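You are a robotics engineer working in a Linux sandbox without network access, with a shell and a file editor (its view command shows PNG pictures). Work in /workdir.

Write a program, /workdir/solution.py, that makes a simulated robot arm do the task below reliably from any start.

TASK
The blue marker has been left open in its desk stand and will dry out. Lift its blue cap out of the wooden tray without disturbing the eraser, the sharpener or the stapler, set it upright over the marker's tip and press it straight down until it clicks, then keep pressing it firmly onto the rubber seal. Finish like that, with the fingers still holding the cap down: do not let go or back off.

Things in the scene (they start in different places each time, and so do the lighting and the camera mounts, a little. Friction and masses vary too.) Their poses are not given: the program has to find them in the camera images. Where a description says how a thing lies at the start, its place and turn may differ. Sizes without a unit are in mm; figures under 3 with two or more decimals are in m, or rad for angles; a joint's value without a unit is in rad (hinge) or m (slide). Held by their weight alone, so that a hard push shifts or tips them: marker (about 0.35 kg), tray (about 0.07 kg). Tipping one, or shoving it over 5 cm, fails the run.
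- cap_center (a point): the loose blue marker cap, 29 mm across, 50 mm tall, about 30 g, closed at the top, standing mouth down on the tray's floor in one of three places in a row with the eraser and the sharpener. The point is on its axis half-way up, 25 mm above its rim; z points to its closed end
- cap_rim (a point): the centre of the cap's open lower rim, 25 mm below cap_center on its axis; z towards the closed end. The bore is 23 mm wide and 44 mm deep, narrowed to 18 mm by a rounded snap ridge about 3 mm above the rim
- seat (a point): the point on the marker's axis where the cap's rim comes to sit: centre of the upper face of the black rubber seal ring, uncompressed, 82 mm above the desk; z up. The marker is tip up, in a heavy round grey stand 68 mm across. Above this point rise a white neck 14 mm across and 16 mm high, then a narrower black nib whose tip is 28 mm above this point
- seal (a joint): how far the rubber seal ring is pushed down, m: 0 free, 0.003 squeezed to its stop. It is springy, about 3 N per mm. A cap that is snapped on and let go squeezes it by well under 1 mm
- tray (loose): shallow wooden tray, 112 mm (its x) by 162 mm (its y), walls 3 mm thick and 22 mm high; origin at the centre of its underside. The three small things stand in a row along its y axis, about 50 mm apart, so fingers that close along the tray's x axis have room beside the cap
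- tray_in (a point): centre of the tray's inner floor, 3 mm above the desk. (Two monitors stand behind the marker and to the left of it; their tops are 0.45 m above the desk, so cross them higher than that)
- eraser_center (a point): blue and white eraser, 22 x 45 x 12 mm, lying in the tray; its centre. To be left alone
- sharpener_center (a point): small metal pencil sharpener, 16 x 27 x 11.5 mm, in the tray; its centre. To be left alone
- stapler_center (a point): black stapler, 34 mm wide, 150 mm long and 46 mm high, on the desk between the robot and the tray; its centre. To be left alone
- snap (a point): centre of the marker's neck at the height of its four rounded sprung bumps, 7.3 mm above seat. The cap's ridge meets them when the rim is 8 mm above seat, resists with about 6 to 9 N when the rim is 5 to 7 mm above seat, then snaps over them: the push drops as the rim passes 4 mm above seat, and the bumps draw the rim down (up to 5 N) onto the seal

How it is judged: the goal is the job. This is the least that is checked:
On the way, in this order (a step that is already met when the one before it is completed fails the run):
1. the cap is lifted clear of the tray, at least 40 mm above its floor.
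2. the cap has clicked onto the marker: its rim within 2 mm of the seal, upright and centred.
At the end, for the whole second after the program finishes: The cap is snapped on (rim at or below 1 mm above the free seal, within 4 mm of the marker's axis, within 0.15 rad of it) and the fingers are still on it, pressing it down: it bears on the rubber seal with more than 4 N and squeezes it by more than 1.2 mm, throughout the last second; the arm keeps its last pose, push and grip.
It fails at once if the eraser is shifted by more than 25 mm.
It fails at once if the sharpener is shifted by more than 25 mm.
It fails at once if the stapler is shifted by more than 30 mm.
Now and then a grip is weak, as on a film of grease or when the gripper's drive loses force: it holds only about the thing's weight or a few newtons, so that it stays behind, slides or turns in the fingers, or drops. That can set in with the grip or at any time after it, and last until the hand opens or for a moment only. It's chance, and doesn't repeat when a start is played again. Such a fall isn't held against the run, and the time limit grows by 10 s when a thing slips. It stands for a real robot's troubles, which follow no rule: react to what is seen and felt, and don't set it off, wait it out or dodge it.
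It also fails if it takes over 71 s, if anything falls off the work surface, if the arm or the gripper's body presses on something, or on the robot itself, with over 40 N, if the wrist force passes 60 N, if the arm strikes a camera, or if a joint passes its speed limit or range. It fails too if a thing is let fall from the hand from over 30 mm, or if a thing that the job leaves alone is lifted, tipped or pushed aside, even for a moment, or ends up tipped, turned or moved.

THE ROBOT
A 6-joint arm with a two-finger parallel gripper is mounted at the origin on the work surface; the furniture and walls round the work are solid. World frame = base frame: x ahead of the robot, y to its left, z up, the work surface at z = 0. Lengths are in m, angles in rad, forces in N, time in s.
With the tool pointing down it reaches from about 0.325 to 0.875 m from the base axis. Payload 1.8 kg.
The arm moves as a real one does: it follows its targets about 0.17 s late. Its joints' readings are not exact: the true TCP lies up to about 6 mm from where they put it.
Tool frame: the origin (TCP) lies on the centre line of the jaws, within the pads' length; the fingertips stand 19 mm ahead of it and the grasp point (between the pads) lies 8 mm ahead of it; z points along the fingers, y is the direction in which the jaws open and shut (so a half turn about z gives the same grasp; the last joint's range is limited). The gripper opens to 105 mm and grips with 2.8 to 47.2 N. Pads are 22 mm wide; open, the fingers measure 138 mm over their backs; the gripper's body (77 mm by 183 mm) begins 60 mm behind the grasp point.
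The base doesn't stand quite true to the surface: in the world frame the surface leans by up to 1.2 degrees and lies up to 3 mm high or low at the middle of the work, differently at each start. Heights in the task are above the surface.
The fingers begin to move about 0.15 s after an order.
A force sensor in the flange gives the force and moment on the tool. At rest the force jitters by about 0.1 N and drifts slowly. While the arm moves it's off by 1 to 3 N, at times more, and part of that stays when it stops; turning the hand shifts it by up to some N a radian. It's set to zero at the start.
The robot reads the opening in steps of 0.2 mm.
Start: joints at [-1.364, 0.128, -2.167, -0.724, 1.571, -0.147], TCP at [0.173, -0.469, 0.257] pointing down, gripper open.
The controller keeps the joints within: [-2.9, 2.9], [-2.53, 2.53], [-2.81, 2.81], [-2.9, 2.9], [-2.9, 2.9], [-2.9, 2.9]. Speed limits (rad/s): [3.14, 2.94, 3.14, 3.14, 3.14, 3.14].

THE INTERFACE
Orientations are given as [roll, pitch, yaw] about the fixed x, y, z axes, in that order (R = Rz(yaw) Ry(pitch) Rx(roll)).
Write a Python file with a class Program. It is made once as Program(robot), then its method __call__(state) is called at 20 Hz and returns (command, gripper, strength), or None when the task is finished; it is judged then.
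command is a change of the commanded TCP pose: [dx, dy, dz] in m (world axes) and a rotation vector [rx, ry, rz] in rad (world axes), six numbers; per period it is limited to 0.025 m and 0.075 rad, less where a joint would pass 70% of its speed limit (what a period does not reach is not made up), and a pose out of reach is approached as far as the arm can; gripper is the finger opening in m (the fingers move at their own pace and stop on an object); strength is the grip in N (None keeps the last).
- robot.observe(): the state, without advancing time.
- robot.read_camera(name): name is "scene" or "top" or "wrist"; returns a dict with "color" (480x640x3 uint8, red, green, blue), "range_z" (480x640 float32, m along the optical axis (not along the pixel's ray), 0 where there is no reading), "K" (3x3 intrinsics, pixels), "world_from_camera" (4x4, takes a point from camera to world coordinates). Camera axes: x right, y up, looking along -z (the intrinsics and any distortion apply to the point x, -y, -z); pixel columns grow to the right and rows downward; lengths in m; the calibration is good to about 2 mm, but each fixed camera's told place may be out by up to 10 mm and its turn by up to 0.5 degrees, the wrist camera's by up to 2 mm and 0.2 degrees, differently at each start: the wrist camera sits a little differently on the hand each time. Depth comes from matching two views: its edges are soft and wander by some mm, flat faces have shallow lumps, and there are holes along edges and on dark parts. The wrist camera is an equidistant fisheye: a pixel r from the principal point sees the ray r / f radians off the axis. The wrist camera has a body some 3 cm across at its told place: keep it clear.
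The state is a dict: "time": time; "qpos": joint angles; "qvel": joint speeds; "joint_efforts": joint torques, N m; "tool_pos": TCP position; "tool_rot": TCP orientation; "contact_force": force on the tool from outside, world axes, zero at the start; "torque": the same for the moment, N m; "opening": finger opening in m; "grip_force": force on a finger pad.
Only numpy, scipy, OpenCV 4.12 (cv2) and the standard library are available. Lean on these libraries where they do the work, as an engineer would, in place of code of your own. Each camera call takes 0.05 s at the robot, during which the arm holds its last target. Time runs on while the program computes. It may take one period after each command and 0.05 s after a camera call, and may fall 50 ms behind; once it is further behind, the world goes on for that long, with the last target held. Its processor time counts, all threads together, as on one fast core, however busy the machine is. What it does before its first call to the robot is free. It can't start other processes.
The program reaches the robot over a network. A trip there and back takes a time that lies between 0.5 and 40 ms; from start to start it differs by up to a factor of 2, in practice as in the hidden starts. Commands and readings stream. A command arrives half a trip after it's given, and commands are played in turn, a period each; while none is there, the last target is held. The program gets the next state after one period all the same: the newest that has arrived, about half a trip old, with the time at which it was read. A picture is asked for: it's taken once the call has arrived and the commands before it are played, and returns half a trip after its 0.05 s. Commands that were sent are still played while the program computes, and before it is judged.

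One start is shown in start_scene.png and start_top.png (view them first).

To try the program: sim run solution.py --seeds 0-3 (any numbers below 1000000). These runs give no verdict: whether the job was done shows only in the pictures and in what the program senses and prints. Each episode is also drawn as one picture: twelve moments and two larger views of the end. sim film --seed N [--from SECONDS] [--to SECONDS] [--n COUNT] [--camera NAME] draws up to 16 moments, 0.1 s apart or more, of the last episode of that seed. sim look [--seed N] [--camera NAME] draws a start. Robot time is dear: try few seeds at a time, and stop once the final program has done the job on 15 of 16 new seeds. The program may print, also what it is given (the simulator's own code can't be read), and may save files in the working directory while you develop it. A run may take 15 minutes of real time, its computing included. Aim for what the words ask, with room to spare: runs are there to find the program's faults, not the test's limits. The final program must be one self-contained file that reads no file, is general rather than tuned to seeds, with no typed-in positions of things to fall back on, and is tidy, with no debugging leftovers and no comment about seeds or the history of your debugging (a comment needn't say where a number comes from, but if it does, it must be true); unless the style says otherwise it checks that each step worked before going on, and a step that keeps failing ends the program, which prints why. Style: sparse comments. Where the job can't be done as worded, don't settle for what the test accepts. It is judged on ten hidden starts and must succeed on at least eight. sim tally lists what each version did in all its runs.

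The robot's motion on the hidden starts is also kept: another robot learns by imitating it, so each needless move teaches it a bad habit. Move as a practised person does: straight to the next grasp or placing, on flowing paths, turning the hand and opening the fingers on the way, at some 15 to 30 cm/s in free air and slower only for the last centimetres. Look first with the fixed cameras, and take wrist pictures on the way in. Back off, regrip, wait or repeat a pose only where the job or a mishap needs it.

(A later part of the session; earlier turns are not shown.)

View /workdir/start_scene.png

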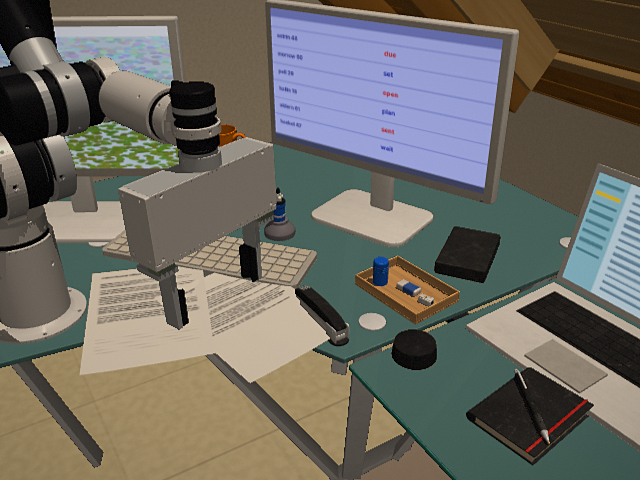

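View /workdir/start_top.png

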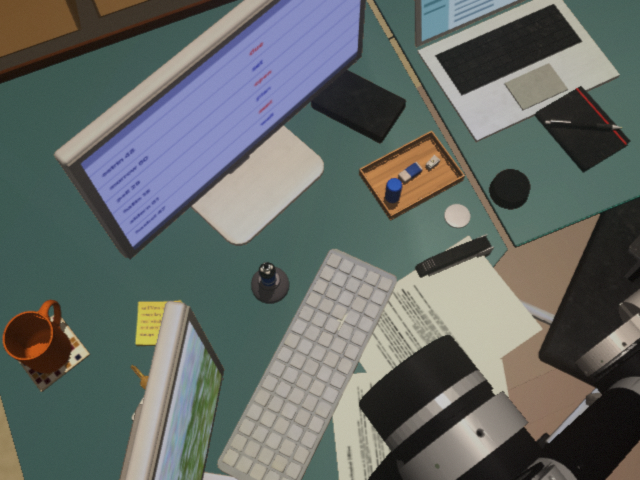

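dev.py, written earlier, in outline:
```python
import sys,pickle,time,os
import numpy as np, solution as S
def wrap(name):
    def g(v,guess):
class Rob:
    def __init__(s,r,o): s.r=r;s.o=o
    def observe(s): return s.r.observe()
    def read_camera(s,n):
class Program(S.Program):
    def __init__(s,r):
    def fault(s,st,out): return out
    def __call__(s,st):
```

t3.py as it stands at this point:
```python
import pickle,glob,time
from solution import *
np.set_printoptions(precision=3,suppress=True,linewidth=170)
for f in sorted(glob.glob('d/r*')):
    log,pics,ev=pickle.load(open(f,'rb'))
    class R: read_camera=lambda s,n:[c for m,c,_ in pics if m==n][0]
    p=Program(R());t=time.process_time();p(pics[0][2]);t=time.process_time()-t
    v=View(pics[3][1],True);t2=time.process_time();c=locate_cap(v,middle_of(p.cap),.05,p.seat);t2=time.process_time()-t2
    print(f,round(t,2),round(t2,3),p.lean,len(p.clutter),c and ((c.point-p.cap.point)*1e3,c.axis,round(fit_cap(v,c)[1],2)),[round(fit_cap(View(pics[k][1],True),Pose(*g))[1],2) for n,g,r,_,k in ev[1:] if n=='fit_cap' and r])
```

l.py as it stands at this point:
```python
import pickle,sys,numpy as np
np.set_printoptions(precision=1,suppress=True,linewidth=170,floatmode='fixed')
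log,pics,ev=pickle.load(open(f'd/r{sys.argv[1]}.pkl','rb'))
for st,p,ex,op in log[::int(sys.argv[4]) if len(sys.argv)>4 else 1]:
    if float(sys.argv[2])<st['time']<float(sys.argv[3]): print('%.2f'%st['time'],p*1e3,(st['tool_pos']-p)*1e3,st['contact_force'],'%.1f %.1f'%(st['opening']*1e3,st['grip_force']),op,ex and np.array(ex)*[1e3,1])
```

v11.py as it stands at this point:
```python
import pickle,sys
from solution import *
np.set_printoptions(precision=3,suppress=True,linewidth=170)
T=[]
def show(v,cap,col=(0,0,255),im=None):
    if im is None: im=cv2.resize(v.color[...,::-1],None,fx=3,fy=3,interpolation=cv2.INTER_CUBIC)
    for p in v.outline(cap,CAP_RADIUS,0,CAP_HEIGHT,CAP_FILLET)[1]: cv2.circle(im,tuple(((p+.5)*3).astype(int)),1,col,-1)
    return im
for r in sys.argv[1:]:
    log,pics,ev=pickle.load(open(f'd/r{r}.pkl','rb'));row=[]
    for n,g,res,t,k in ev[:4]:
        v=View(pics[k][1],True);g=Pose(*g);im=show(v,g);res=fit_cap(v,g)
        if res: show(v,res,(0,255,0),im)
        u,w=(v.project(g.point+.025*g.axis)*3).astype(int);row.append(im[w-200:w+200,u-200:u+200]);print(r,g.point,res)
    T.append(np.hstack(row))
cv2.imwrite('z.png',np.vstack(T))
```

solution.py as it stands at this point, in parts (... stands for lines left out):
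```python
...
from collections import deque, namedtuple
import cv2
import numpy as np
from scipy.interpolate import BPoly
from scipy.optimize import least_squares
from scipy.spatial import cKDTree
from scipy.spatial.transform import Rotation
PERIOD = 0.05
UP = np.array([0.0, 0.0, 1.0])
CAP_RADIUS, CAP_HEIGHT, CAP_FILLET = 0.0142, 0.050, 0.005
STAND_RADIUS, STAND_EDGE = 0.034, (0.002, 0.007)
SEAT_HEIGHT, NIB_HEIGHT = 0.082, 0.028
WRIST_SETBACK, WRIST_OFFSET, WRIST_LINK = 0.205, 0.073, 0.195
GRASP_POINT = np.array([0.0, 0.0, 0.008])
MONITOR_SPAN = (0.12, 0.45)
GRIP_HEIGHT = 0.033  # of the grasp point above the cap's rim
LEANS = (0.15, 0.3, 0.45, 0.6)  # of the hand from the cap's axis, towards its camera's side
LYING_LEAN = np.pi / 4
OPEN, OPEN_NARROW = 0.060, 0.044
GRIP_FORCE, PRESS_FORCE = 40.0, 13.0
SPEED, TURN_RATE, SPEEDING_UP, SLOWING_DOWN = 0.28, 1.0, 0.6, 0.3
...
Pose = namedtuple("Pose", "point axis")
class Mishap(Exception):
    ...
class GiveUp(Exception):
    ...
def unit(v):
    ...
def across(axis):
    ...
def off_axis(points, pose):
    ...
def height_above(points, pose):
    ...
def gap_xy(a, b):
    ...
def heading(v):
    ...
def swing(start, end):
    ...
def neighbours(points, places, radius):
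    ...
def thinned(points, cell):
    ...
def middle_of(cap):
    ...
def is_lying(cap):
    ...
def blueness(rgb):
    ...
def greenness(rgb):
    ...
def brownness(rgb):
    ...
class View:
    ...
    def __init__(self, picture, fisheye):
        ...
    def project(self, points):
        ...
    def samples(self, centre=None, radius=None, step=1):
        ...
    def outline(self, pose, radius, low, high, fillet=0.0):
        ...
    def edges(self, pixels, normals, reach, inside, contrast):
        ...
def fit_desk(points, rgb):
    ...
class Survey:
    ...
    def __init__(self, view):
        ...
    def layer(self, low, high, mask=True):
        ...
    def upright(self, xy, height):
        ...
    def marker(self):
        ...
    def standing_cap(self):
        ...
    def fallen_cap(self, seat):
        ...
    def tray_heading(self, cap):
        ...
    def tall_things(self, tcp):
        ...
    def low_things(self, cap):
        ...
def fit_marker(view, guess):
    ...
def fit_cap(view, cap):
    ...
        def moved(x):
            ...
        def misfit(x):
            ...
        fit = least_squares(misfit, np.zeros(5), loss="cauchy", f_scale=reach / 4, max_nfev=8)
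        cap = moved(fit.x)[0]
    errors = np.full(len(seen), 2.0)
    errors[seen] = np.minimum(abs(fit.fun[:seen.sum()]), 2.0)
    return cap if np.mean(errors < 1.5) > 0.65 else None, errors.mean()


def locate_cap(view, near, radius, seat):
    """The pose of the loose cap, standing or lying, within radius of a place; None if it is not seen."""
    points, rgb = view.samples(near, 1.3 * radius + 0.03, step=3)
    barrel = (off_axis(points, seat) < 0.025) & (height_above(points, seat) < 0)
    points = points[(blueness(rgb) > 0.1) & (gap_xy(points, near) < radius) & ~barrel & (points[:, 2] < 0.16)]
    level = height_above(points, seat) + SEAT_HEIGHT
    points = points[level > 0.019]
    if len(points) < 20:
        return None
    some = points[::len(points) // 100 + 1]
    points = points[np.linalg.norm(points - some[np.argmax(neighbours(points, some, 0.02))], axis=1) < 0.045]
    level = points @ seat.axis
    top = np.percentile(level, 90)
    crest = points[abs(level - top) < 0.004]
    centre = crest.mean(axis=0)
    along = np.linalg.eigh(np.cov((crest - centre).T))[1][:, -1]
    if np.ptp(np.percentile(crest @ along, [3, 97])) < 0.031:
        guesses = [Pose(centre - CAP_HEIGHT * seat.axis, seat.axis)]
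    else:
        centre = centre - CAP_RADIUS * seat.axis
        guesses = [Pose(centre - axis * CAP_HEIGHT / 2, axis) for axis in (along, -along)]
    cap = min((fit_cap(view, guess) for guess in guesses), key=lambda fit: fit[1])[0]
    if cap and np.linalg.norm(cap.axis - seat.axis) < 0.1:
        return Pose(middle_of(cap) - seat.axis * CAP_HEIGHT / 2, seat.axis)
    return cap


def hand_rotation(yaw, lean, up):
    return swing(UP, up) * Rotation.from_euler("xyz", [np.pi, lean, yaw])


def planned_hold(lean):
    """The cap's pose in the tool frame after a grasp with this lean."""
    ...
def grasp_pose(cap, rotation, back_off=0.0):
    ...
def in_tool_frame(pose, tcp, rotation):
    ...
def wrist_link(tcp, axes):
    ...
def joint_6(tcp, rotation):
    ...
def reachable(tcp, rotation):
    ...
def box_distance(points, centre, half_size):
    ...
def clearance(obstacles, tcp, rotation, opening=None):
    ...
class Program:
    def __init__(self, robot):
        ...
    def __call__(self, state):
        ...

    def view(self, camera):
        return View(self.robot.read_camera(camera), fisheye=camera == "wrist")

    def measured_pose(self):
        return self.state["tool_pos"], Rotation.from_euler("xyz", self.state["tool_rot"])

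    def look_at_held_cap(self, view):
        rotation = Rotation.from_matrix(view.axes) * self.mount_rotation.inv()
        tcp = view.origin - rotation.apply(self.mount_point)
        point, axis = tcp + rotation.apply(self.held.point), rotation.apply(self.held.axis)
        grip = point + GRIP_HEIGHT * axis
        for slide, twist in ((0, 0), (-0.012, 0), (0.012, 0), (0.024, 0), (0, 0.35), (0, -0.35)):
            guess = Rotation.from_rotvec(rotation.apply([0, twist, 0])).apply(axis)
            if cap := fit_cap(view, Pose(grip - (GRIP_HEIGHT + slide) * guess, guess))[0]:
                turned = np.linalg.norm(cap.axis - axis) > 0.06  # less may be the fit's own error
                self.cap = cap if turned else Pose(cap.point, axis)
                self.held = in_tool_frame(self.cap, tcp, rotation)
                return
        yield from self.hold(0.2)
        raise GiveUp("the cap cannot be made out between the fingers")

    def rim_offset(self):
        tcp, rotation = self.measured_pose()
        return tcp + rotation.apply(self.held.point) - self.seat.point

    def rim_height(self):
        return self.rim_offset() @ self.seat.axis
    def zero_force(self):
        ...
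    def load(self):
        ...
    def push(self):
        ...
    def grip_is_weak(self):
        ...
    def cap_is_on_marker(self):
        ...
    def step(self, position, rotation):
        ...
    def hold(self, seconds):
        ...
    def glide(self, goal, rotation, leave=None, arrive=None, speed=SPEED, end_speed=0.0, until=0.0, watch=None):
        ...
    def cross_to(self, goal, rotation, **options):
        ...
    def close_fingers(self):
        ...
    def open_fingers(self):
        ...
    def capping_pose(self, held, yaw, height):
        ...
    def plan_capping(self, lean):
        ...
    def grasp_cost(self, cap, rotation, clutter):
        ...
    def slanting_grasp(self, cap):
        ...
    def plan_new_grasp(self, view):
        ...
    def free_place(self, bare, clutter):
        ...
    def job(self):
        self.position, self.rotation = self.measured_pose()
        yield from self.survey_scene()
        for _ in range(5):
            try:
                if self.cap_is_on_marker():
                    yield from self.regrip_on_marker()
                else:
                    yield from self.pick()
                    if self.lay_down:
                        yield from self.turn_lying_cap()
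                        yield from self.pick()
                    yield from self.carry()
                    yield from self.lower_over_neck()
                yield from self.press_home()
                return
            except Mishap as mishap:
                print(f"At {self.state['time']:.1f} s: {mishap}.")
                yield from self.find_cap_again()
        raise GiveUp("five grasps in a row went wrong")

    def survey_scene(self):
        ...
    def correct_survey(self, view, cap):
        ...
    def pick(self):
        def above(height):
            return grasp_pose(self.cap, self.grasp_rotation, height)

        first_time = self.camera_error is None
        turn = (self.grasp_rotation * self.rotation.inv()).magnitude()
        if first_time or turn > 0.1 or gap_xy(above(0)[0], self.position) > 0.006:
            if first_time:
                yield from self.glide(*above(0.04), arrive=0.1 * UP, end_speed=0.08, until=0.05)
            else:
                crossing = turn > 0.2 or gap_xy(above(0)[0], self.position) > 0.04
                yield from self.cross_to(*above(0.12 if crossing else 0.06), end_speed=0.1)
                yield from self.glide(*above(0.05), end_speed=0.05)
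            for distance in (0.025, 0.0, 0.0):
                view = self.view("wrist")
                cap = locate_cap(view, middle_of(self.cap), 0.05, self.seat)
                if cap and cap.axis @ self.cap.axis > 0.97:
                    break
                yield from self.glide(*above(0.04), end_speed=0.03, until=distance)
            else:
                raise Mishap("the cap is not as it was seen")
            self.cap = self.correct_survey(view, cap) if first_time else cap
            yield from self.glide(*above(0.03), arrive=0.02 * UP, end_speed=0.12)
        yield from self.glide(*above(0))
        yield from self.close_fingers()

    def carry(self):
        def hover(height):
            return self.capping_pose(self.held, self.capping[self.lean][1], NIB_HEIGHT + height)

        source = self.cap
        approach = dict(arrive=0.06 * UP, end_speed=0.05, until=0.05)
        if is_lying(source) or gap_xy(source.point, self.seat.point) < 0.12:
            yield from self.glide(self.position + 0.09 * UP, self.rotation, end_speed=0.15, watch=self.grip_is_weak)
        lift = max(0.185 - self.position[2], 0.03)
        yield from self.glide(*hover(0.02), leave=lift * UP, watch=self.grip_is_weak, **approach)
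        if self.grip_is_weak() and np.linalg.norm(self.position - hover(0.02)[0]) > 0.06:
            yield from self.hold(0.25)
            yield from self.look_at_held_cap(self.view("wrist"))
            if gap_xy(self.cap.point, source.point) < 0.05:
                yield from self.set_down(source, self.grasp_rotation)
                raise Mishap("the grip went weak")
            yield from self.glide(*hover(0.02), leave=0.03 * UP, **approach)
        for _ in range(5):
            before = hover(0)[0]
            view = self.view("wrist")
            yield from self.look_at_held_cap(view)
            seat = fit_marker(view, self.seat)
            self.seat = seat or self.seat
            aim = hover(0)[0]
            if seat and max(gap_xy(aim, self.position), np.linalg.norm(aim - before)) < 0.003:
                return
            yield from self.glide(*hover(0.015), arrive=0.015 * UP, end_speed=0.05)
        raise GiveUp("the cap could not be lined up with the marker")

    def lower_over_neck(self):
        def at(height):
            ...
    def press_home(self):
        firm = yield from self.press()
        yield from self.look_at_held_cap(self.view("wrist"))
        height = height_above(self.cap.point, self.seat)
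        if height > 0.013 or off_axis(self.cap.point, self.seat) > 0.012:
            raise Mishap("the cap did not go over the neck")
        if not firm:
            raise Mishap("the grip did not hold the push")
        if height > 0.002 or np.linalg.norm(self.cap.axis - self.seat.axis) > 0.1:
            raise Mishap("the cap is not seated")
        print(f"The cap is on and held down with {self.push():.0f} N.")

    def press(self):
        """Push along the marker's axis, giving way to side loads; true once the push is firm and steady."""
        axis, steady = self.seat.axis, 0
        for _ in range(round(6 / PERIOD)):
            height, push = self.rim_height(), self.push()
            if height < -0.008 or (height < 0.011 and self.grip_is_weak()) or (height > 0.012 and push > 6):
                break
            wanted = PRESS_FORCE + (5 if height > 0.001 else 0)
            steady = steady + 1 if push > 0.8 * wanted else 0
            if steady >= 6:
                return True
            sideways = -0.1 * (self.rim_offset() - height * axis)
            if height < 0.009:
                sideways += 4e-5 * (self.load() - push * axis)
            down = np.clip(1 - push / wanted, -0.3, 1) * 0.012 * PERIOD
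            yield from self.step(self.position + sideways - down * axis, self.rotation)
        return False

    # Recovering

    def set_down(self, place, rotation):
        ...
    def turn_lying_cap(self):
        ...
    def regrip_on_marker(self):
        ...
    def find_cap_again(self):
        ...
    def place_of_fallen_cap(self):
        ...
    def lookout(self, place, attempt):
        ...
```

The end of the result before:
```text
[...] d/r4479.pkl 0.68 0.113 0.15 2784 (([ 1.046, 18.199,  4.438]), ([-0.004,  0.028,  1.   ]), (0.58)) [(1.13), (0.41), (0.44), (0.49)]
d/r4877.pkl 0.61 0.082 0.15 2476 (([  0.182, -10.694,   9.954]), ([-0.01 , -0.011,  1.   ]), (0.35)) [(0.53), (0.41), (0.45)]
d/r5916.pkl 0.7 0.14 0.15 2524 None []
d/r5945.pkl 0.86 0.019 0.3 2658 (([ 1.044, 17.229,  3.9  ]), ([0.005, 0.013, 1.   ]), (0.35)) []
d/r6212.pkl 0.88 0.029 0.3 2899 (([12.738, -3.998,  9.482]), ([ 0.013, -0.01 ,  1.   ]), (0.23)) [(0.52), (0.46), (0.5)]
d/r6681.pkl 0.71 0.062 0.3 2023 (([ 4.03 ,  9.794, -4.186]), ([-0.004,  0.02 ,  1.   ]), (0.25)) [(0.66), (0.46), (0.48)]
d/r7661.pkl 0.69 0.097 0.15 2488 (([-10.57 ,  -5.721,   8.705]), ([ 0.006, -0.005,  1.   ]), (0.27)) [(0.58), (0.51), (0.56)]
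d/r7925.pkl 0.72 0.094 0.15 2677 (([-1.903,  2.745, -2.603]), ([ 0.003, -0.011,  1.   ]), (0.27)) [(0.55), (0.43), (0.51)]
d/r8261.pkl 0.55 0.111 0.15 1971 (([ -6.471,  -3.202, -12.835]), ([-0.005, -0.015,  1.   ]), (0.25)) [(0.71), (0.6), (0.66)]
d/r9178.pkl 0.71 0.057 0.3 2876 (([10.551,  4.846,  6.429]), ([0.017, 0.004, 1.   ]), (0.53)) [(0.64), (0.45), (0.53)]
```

```bash
cd /workdir; python3 - <<'E'
s=open('solution.py').read()
def between(a,b,new):
    global s
    i=s.index(a);j=s.index(b,i) if b else len(s);s=s[:i]+new+s[j:]
between("def locate_cap","def hand_rotation",'''def locate_cap(view, near, radius, seat):
    """The pose of the loose cap, standing or lying, within radius of a place; None if it is not seen."""
    points, rgb = view.samples(near, 1.3 * radius + 0.03, step=3)
    points = points[(blueness(rgb) > 0.14) & (gap_xy(points, near) < radius)]
    level = height_above(points, seat) + SEAT_HEIGHT
    points = points[np.where(off_axis(points, seat) < 0.02, level > SEAT_HEIGHT, (level > 0.019) & (level < 0.08))]
    if len(points) < 20:
        return None
    some = points[::len(points) // 100 + 1]
    points = points[np.linalg.norm(points - some[np.argmax(neighbours(points, some, 0.02))], axis=1) < 0.045]
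    level = height_above(points, seat) + SEAT_HEIGHT
    top = np.percentile(level, 90, method="nearest")
    crest = points[abs(level - top) < 0.004]
    centre = crest.mean(axis=0)
    if top > 0.042 and (cap := fit_cap(view, Pose(centre - CAP_HEIGHT * seat.axis, seat.axis))[0]):
        if np.linalg.norm(cap.axis - seat.axis) > 0.1:
            return cap
        return Pose(middle_of(cap) - seat.axis * CAP_HEIGHT / 2, seat.axis)
    along = np.linalg.svd(crest - centre, full_matrices=False)[2][0]
    fits = [fit_cap(view, Pose(centre - CAP_RADIUS * seat.axis - axis * CAP_HEIGHT / 2, axis))
            for axis in (along, -along)]
    return min(fits, key=lambda fit: fit[1])[0]  # the rounded corners tell the closed end


''')
between("    def look_at_held_cap","    def rim_offset",'''    def look_at_held_cap(self):
        """Measure how the cap sits in the fingers; returns the picture."""
        for _ in range(3):
            view = self.view("wrist")
            rotation = Rotation.from_matrix(view.axes) * self.mount_rotation.inv()
            tcp = view.origin - rotation.apply(self.mount_point)
            axis = rotation.apply(self.held.axis)
            grip = tcp + rotation.apply(self.held.point) + GRIP_HEIGHT * axis
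            for slide, twist in ((0, 0), (-0.01, 0), (0.01, 0), (0.02, 0), (0, 0.35), (0, -0.35)):
                guess = Rotation.from_rotvec(rotation.apply([0, twist, 0])).apply(axis)
                if cap := fit_cap(view, Pose(grip - (GRIP_HEIGHT + slide) * guess, guess))[0]:
                    turned = np.linalg.norm(cap.axis - axis) > 0.06  # less may be the fit's own error
                    self.cap = cap if turned else Pose(cap.point, axis)
                    self.held = in_tool_frame(self.cap, tcp, rotation)
                    return view
            yield from self.hold(0.2)
        raise GiveUp("the cap cannot be made out between the fingers")

''')
s=s.replace('''self.look_at_held_cap(self.view("wrist"))''','self.look_at_held_cap()')
s=s.replace('''                    yield from self.regrip_on_marker()
''','''                    yield from self.regrip_on_marker()
                    firm = yield from self.press()
''').replace('''                    yield from self.lower_over_neck()
                yield from self.press_home()
''','''                    firm = yield from self.put_on()
                self.check_seated(firm)
''')
s=s.replace("above(0.04), arrive=0.1 * UP, end_speed=0.08, until=0.05","above(0.05), arrive=0.11 * UP, end_speed=0.1, until=0.03").replace("for distance in (0.025, 0.0, 0.0):","for _ in range(3):").replace("end_speed=0.03, until=distance","end_speed=0.03")
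between("    def carry(self)","    def press(self)",'''    def over_seat(self, height):
        return self.capping_pose(self.held, self.capping[self.lean][1], height)

    def carry(self):
        source, hover = self.cap, NIB_HEIGHT + 0.02
        approach = dict(arrive=0.06 * UP, end_speed=0.05, until=0.05)
        if is_lying(source) or gap_xy(source.point, self.seat.point) < 0.12:
            yield from self.glide(self.position + 0.09 * UP, self.rotation, end_speed=0.15, watch=self.grip_is_weak)
        lift = max(0.185 - self.position[2], 0.03)
        yield from self.glide(*self.over_seat(hover), leave=lift * UP, watch=self.grip_is_weak, **approach)
        if self.grip_is_weak() and np.linalg.norm(self.position - self.over_seat(hover)[0]) > 0.06:
            yield from self.hold(0.25)
            yield from self.look_at_held_cap()
            if gap_xy(self.cap.point, source.point) < 0.05:
                yield from self.set_down(source, self.grasp_rotation)
                raise Mishap("the grip went weak")
            yield from self.glide(*self.over_seat(hover), leave=0.03 * UP, **approach)

    def line_up(self):
        """Measure the cap and the marker in the same wrist picture until one is over the other."""
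        hover = NIB_HEIGHT + 0.015
        for _ in range(5):
            before = self.over_seat(hover)[0]
            view = yield from self.look_at_held_cap()
            seat = fit_marker(view, self.seat)
            self.seat = seat or self.seat
            aim = self.over_seat(hover)[0]
            if seat and max(gap_xy(aim, self.position), np.linalg.norm(aim - before)) < 0.003:
                return
            yield from self.glide(*self.over_seat(hover), arrive=0.015 * UP, end_speed=0.05)
        raise GiveUp("the cap could not be lined up with the marker")

    def put_on(self):
        """Lower the cap over the neck and press; true if the push was held."""
        for _ in range(3):
            yield from self.line_up()
            yield from self.glide(*self.over_seat(0.024), arrive=0.008 * self.seat.axis, speed=0.06, end_speed=0.04)
            self.zero_force()
            yield from self.glide(*self.over_seat(0.011), speed=0.04, end_speed=0.02, watch=lambda: self.push() > 5)
            firm = yield from self.press()
            if self.cap_is_on_marker() and height_above(self.cap.point, self.seat) < 0.014:
                return firm
            print("The cap caught on the marker's neck.")
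            yield from self.glide(*self.over_seat(NIB_HEIGHT + 0.015), leave=0.02 * UP, speed=0.1)
        raise GiveUp("the cap will not go over the marker's neck")

    def check_seated(self, firm):
        if not firm:
            raise Mishap("the grip did not hold the push")
        if height_above(self.cap.point, self.seat) > 0.002 or np.linalg.norm(self.cap.axis - self.seat.axis) > 0.1:
            raise Mishap("the cap is not seated")
        print(f"The cap is on and held down with {self.push():.0f} N.")

''')
s=s.replace('''            if steady >= 6:
                return True
''','''            if steady >= 6:
                break
''').replace('''            yield from self.step(self.position + sideways - down * axis, self.rotation)
        return False
''','''            yield from self.step(self.position + sideways - down * axis, self.rotation)
        yield from self.look_at_held_cap()
        yield from self.hold(PERIOD)
        return steady >= 6 and self.push() > 0.7 * PRESS_FORCE and not self.grip_is_weak()
''')
open('solution.py','w').write(s)
E
cat > fault.py <<'E'
import sys;sys.path.insert(0,'/workdir')
import dev,json,numpy as np
class Program(dev.Program):
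    t0=None;mode=None;over=False
    def __call__(s,st):
        if s.mode and s.mode[0]=='grease' and st['opening']<.03: st=dict(st,grip_force=40.)
        return super().__call__(st)
    def fault(s,st,out):
        if s.mode is None:
            m=json.load(open('/workdir/faults.json'));i=str(int([c for n,c,_ in s.pics if n=='top'][0]['world_from_camera'][0,3]*1e5));s.mode=m.get(i,m['*']);print('fault',s.mode)
        if s.held and s.t0 is None: s.t0=st['time']
        if s.t0 is None or s.over or st['time']-s.t0<s.mode[1]: return out
        if s.mode[0]=='drop':
            if st['opening']>.033: s.over=True;return out
            return out[0],.04,out[2]
        if s.opening>0: s.over=True;return out
        return out[0],out[1],2.8
E
OMP_NUM_THREADS=1 python3 t3.py | sed 's/np.float64//g;s/array//g' | cut -c1-100
echo '{"*":["drop",0.8],"5916":["grease",2.0],"5945":["drop",0.55],"3425":["drop",1.1],"2892":["drop",2.7]}' > faults.json; sim run fault.py --seeds 100,107,108,101,102 | grep -v drawn
```

```text
d/r2537.pkl 0.2 0.033 0.15 2824 (([4.909, 7.59 , 4.317]), ([-0.015, -0.012,  1.   ]), (0.56)) [(0.61
d/r2892.pkl 0.21 0.03 0.15 2746 (([-1.912,  5.864, 10.119]), ([-0.018,  0.012,  1.   ]), (0.38)) [(0
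d/r3425.pkl 0.19 0.029 0.15 2605 (([-1.189, 16.441,  7.43 ]), ([-0.014, -0.005,  1.   ]), (0.25)) []
d/r3749.pkl 0.24 0.025 0.6 2521 (([ 5.447, -6.57 , -3.031]), ([-0.017,  0.006,  1.   ]), (0.18)) [(0
d/r4479.pkl 0.16 0.032 0.15 2784 (([ 0.988, 18.168,  4.302]), ([-0.004,  0.028,  1.   ]), (0.57)) [(
d/r4877.pkl 0.16 0.023 0.15 2476 (([  0.183, -10.695,   9.954]), ([-0.01 , -0.011,  1.   ]), (0.35))
d/r5916.pkl 0.18 0.038 0.15 2524 None []
d/r5945.pkl 0.22 0.029 0.3 2658 (([ 1.044, 17.229,  3.9  ]), ([0.005, 0.013, 1.   ]), (0.35)) []
d/r6212.pkl 0.3 0.029 0.3 2899 (([12.738, -3.998,  9.482]), ([ 0.013, -0.01 ,  1.   ]), (0.23)) [(0.
d/r6681.pkl 0.19 0.023 0.3 2023 (([ 4.03 ,  9.794, -4.186]), ([-0.004,  0.02 ,  1.   ]), (0.25)) [(0
d/r7661.pkl 0.16 0.025 0.15 2488 (([-10.57 ,  -5.721,   8.705]), ([ 0.006, -0.005,  1.   ]), (0.27))
d/r7925.pkl 0.16 0.024 0.15 2677 (([-1.903,  2.745, -2.603]), ([ 0.003, -0.011,  1.   ]), (0.27)) [(
d/r8261.pkl 0.15 0.07 0.15 1971 None [(0.71), (0.6), (0.66)]
d/r9178.pkl 0.2 0.031 0.3 2876 (([10.551,  4.846,  6.429]), ([0.017, 0.004, 1.   ]), (0.53)) [(0.64)
seed 100: ran (15.66 s)
  peaks (forces smoothed over 0.04 s; joint_speed as a share of its limit): {'wrist_N': 24.91, 'joint_speed': 0.23}
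  printed:
    fault ['grease', 2.0]
    At 9.7 s: the grip did not hold the push.
    The cap is on and held down with 24 N.
    log 5916 t 13.2 lean 0.15 yaw -1.43 q [-0.    0.53 -2.23 -1.16  1.71  1.43]
    marker moved [-1.6  1.5  0.2]
    END push 24.1 rim(kin) -2.8 seen [-1.6  0.9 -2.8] tilt 0.009 F [-5.4 -0.2 24.2] clear 0.029
    tail push 23.8..24.4 grip 40
seed 107: ran (6.65 s, 0.05 s of it while the program computed)
  peaks (forces smoothed over 0.04 s; joint_speed as a share of its limit): {'wrist_N': 1.48, 'joint_speed': 0.2}
  printed:
    fault ['drop', 0.55]
    At 4.8 s: the cap slipped out of the fingers.
    Stopped: there is no free place to turn the fallen cap.
    log 5945 t 5.3 lean 0.3 yaw -0.96 q [-0.43  0.46 -1.97 -0.64  1.77  0.74]
seed 108: ran (7.17 s, 0.1 s of it while the program computed)
  peaks (forces smoothed over 0.04 s; joint_speed as a share of its limit): {'wrist_N': 2.73, 'joint_speed': 0.21}
  printed:
    fault ['drop', 1.1]
    At 5.2 s: the cap slipped out of the fingers.
    Stopped: there is no room to grasp the cap where it fell.
    log 3425 t 5.7 lean 0.15 yaw -1.41 q [-0.37  0.39 -2.02 -0.77  1.71  1.03]
    weak [(4.83, 0.0)] 1
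seed 101: stopped at 9.22 s: the arm or the gripper's body pressed on something with over 40 N (arm wrist1 on monitor_side_c0) (9.22 s)
  peaks (forces smoothed over 0.04 s; joint_speed as a share of its limit): {'wrist_N': 10.97, 'joint_speed': 0.29}
  printed:
    fault ['drop', 2.7]
    At 7.0 s: the grip did not hold the push.
seed 102: ran (9.21 s)
  peaks (forces smoothed over 0.04 s; joint_speed as a share of its limit): {'wrist_N': 1.46, 'joint_speed': 0.27}
  printed:
    fault ['drop', 0.8]
    At 3.1 s: the cap is not as it was seen.
    Stopped: the cap was not found again.
    log 8261 t 7.9 lean 0.15 yaw -1.56 q [-0.48  0.38 -2.19 -1.    1.57  1.08]
5 run
```

```bash
cd /workdir; ls -t pics | head -5; cat > v13.py <<'E'
import pickle,sys
from solution import *
T=[]
for r in sys.argv[1:]:
    log,pics,ev=pickle.load(open(f'd/r{r}.pkl','rb'))
    for n,c,s in (pics[3:6] if r=='8261' else pics[-1:]): im=c['color'][...,::-1].copy();cv2.putText(im,f"{r} {s['time']:.1f}",(5,470),0,1,(255,255,255),2);T.append(im)
while len(T)%3:T.append(T[0]*0)
cv2.imwrite('z.png',np.vstack([np.hstack(T[i:i+3]) for i in range(0,len(T),3)]))
E
python3 v13.py 8261 5945 3425 5916; cp pics/$(ls -t pics | grep _101 | head -1) h.png; python3 l.py 5916 6.5 14 2
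```

View /workdir/z.png

View /workdir/h.png

```text
film_33_108.png
film_33_107.png
film_33_102.png
film_33_101.png
film_33_100.png
6.55 [520.7  99.2 141.4] [ 0.6  1.7 12.7] [-0.7 -0.3 -0.4] 29.3 40.0 0.0 [32.7 -0.6]
6.65 [520.6  99.2 137.4] [ 0.0  0.7 10.1] [-0.6  0.1 -0.6] 29.3 40.0 0.0 [26.1 -0.7]
6.75 [520.5  99.2 133.4] [ 0.2  0.0 10.1] [-0.9 -0.1 -0.8] 29.3 40.0 0.0 [22.2 -1.0]
6.85 [520.5  99.2 131.8] [ 0.4 -0.3  8.3] [-0.8  0.0 -0.3] 29.3 40.0 0.0 [18.7 -0.5]
6.95 [520.4  99.3 130.6] [ 0.3 -0.5  5.7] [-0.7  0.2 -0.4] 29.3 40.0 0.0 [14.9 -0.6]
7.05 [520.4  99.4 129.4] [ 0.1 -0.6  3.9] [-0.4 -0.3 -0.8] 29.3 40.0 0.0 [11.9 -0.9]
7.15 [520.4  99.5 128.2] [ 0.1 -0.7  3.7] [-0.7 -0.3 -0.5] 29.3 40.0 0.0 [10.5 -0.6]
7.25 [520.3  99.6 127.0] [ 0.3 -0.8  4.0] [-0.7 -0.2 -0.6] 29.3 40.0 0.0 [ 9.7 -0.7]
7.35 [520.2  99.7 125.8] [ 0.4 -0.9  4.1] [-1.2  0.2  0.2] 29.3 40.0 0.0 [8.5 0.1]
7.45 [520.0  99.8 124.8] [ 1.1 -1.0  4.3] [-2.0  0.0  4.4] 29.3 40.0 0.0 [7.8 4.2]
7.55 [519.7  99.8 124.0] [ 1.8 -1.1  4.4] [-1.2  0.3  6.1] 29.5 40.0 0.0 [7.0 6.0]
7.65 [519.3  99.9 123.2] [ 1.9 -1.1  4.1] [-1.8 -0.2  5.8] 29.5 40.0 0.0 [5.9 5.6]
7.75 [519.1 100.0 122.4] [ 1.9 -1.2  4.0] [-1.5 -0.3  5.8] 29.3 40.0 0.0 [5.0 5.7]
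7.85 [518.9 100.1 121.5] [ 1.8 -1.3  4.0] [-1.5  0.0  5.7] 29.3 40.0 0.0 [4.2 5.5]
7.95 [518.7 100.1 120.7] [ 1.8 -1.3  4.1] [-1.1 -0.4  6.0] 29.3 40.0 0.0 [3.4 5.9]
8.05 [518.6 100.2 119.9] [ 1.7 -1.4  4.2] [-0.9 -0.1  5.9] 29.3 40.0 0.0 [2.7 5.7]
8.15 [518.6 100.2 119.0] [ 1.7 -1.4  4.2] [-1.0 -0.3  5.5] 29.1 40.0 0.0 [1.8 5.4]
8.25 [518.5 100.3 118.2] [ 1.6 -1.5  4.2] [-1.1 -0.4  5.8] 29.1 40.0 0.0 [1.0 5.7]
8.35 [518.5 100.3 117.5] [ 1.6 -1.6  4.1] [-0.7 -0.4  5.4] 29.1 40.0 0.0 [0.2 5.3]
8.45 [518.5 100.4 116.8] [ 1.5 -1.6  3.9] [-0.9 -0.1  5.5] 29.1 40.0 0.0 [-0.6  5.4]
8.55 [518.4 100.5 116.1] [ 1.6 -1.7  3.9] [-1.2 -0.1  5.9] 29.1 40.0 0.0 [-1.4  5.7]
8.65 [518.4 100.6 115.4] [ 1.5 -1.8  3.8] [-0.9  0.2  5.6] 29.1 40.0 0.0 [-2.1  5.4]
8.75 [518.4 100.6 114.7] [ 1.5 -1.8  3.8] [-0.7 -0.3  5.5] 29.1 40.0 0.0 [-2.8  5.3]
8.85 [518.4 100.7 114.0] [ 1.5 -1.9  3.9] [-0.9 -0.2  5.1] 29.1 40.0 0.0 [-3.5  5.0]
8.95 [518.3 100.8 113.3] [ 1.6 -1.9  3.9] [-1.2 -0.2  5.9] 29.1 40.0 0.0 [-4.2  5.8]
9.05 [518.3 100.8 112.7] [ 1.6 -2.0  3.8] [-1.1  0.1  6.0] 29.1 40.0 0.0 [-4.9  5.8]
9.15 [518.3 100.9 112.0] [ 1.6 -2.1  3.8] [-1.5 -0.1  5.7] 29.1 40.0 0.0 [-5.6  5.5]
9.25 [518.2 101.0 111.3] [ 1.6 -2.2  3.7] [-0.9  0.2  5.9] 29.1 40.0 0.0 [-6.3  5.8]
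9.35 [518.2 101.0 110.6] [ 1.6 -2.3  3.8] [-0.9 -0.2  5.6] 29.1 40.0 0.0 [-7.0  5.4]
9.45 [518.2 101.1 109.9] [ 1.6 -2.3  3.8] [-1.1 -0.0  5.8] 29.1 40.0 0.0 [-7.6  5.7]
9.55 [518.2 101.1 109.6] [ 1.6 -2.4  3.5] [-0.9 -0.0  5.4] 28.9 40.0 0.0 [7.7 5.2]
9.73 [518.2 101.1 109.6] [ 1.5 -2.4  2.2] [-0.9 -0.0  5.0] 28.1 40.0 0.044 None
9.83 [518.2 101.1 109.6] [ 1.6 -2.3  2.1] [-1.5  0.2  6.2] 28.1 40.0 0.044 None
9.93 [518.2 101.1 109.6] [ 1.2 -2.4  1.7] [-0.7  0.0  0.8] 34.6 0.0 0.044 None
10.11 [518.7 100.8 114.0] [ 0.2 -2.0 -3.4] [-0.7 -0.4 -0.1] 43.8 0.0 0.044 None
10.21 [519.6 100.1 121.9] [ -0.7  -1.3 -11.4] [-0.6  0.1 -0.3] 44.0 0.0 0.044 None
10.31 [520.1  99.7 126.9] [ -3.0  -0.9 -17.3] [-1.2  0.1 -1.0] 44.0 0.0 0.044 None
10.41 [520.4  99.6 128.8] [ -5.8  -0.8 -16.0] [-0.7  0.3 -0.6] 44.0 0.0 0.044 None
10.51 [520.4  99.6 128.9] [-3.7 -0.8 -7.2] [-0.5 -0.8  0.1] 44.0 0.0 0.044 None
10.61 [520.4  99.6 128.9] [-1.1 -0.6 -0.7] [-0.7  0.5  0.5] 44.0 0.0 0.0 None
10.71 [520.4  99.6 128.9] [-0.6 -0.5  0.6] [-0.7  0.4 -0.5] 44.0 0.0 0.0 None
10.81 [520.4  99.6 128.9] [-0.5 -0.4  0.5] [-1.0 -0.2 -0.5] 43.2 0.0 0.0 None
10.91 [520.4  99.6 128.9] [-0.3 -0.4  0.7] [-1.8 -0.1  0.5] 29.3 40.0 0.0 None
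11.01 [520.4  99.6 128.9] [-0.2 -0.4  0.7] [-1.7  0.1 -0.6] 27.9 40.0 0.0 None
11.19 [520.1  99.7 129.6] [ 0.2 -0.5  0.1] [-1.0  0.1 -0.3] 27.9 40.0 0.0 [ 8.7 -0.4]
11.29 [520.1  99.8 128.4] [ 0.2 -0.6  1.2] [-1.1  0.3 -0.4] 27.9 40.0 0.0 [ 8.7 -0.5]
11.39 [520.0 100.0 127.2] [ 0.2 -0.7  2.3] [-1.1 -0.1 -0.3] 27.9 40.0 0.0 [ 8.6 -0.3]
11.49 [520.0 100.1 126.0] [ 0.2 -0.9  3.5] [-1.0  0.0 -0.1] 27.9 40.0 0.0 [ 8.6 -0.2]
11.59 [519.9 100.2 124.8] [ 0.3 -1.0  4.7] [-0.6  0.2 -0.0] 27.9 40.0 0.0 [ 8.6 -0.1]
11.69 [519.8 100.4 123.6] [ 0.7 -1.2  6.2] [-1.7  0.7 -0.8] 27.9 40.0 0.0 [ 8.9 -0.9]
11.79 [519.4 100.5 122.5] [ 2.2 -1.5  7.3] [-2.4  0.5  1.9] 27.9 40.0 0.0 [8.8 1.9]
11.89 [518.8 100.7 121.7] [ 3.6 -1.7  6.7] [-3.2  0.0  6.8] 27.9 40.0 0.0 [7.4 6.7]
11.99 [518.0 100.9 121.0] [ 4.7 -1.9  6.0] [-3.3  0.2  7.6] 27.9 40.0 0.0 [6.1 7.5]
12.09 [517.2 101.0 120.2] [ 6.0 -2.1  6.4] [-2.8 -0.3  6.3] 27.9 40.0 0.0 [5.7 6.2]
12.19 [516.2 101.2 119.5] [ 7.3 -2.2  7.0] [-2.4 -0.5  6.7] 27.9 40.0 0.0 [5.6 6.6]
12.29 [515.5 101.4 118.6] [ 7.6 -2.4  7.4] [0.0 0.3 5.6] 27.9 40.0 0.0 [5.2 5.6]
12.39 [515.0 101.5 117.8] [ 7.6 -2.2  7.8] [ 1.0 -0.9  4.7] 27.9 40.0 0.0 [4.7 4.7]
12.49 [514.8 101.5 116.6] [ 4.7 -1.8  6.2] [-0.8  0.5 -4.0] 27.9 40.0 0.0 [ 1.9 -4.0]
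12.59 [515.3 101.5 115.5] [ 1.9 -1.1  4.9] [-0.3 -0.6  2.2] 27.9 40.0 0.0 [-0.6  2.2]
12.69 [515.9 101.2 114.7] [ 1.1 -0.6  4.9] [ 0.4 -1.2  4.7] 27.9 40.0 0.0 [-1.5  4.6]
12.79 [516.5 100.9 114.1] [ 0.6 -0.3  4.4] [-1.0 -1.9  7.6] 27.9 40.0 0.0 [-2.5  7.5]
12.89 [516.6 100.7 114.4] [1.1 0.1 3.8] [-4.7 -0.8 18.5] 27.9 40.0 0.0 [-2.9 18.4]
12.99 [516.5 100.4 114.7] [1.6 0.3 3.4] [-5.9 -0.5 23.7] 27.9 40.0 0.0 [-2.9 23.6]
13.09 [516.4 100.3 114.9] [1.8 0.4 3.2] [-5.9 -0.6 24.3] 27.9 40.0 0.0 [-2.8 24.1]
```

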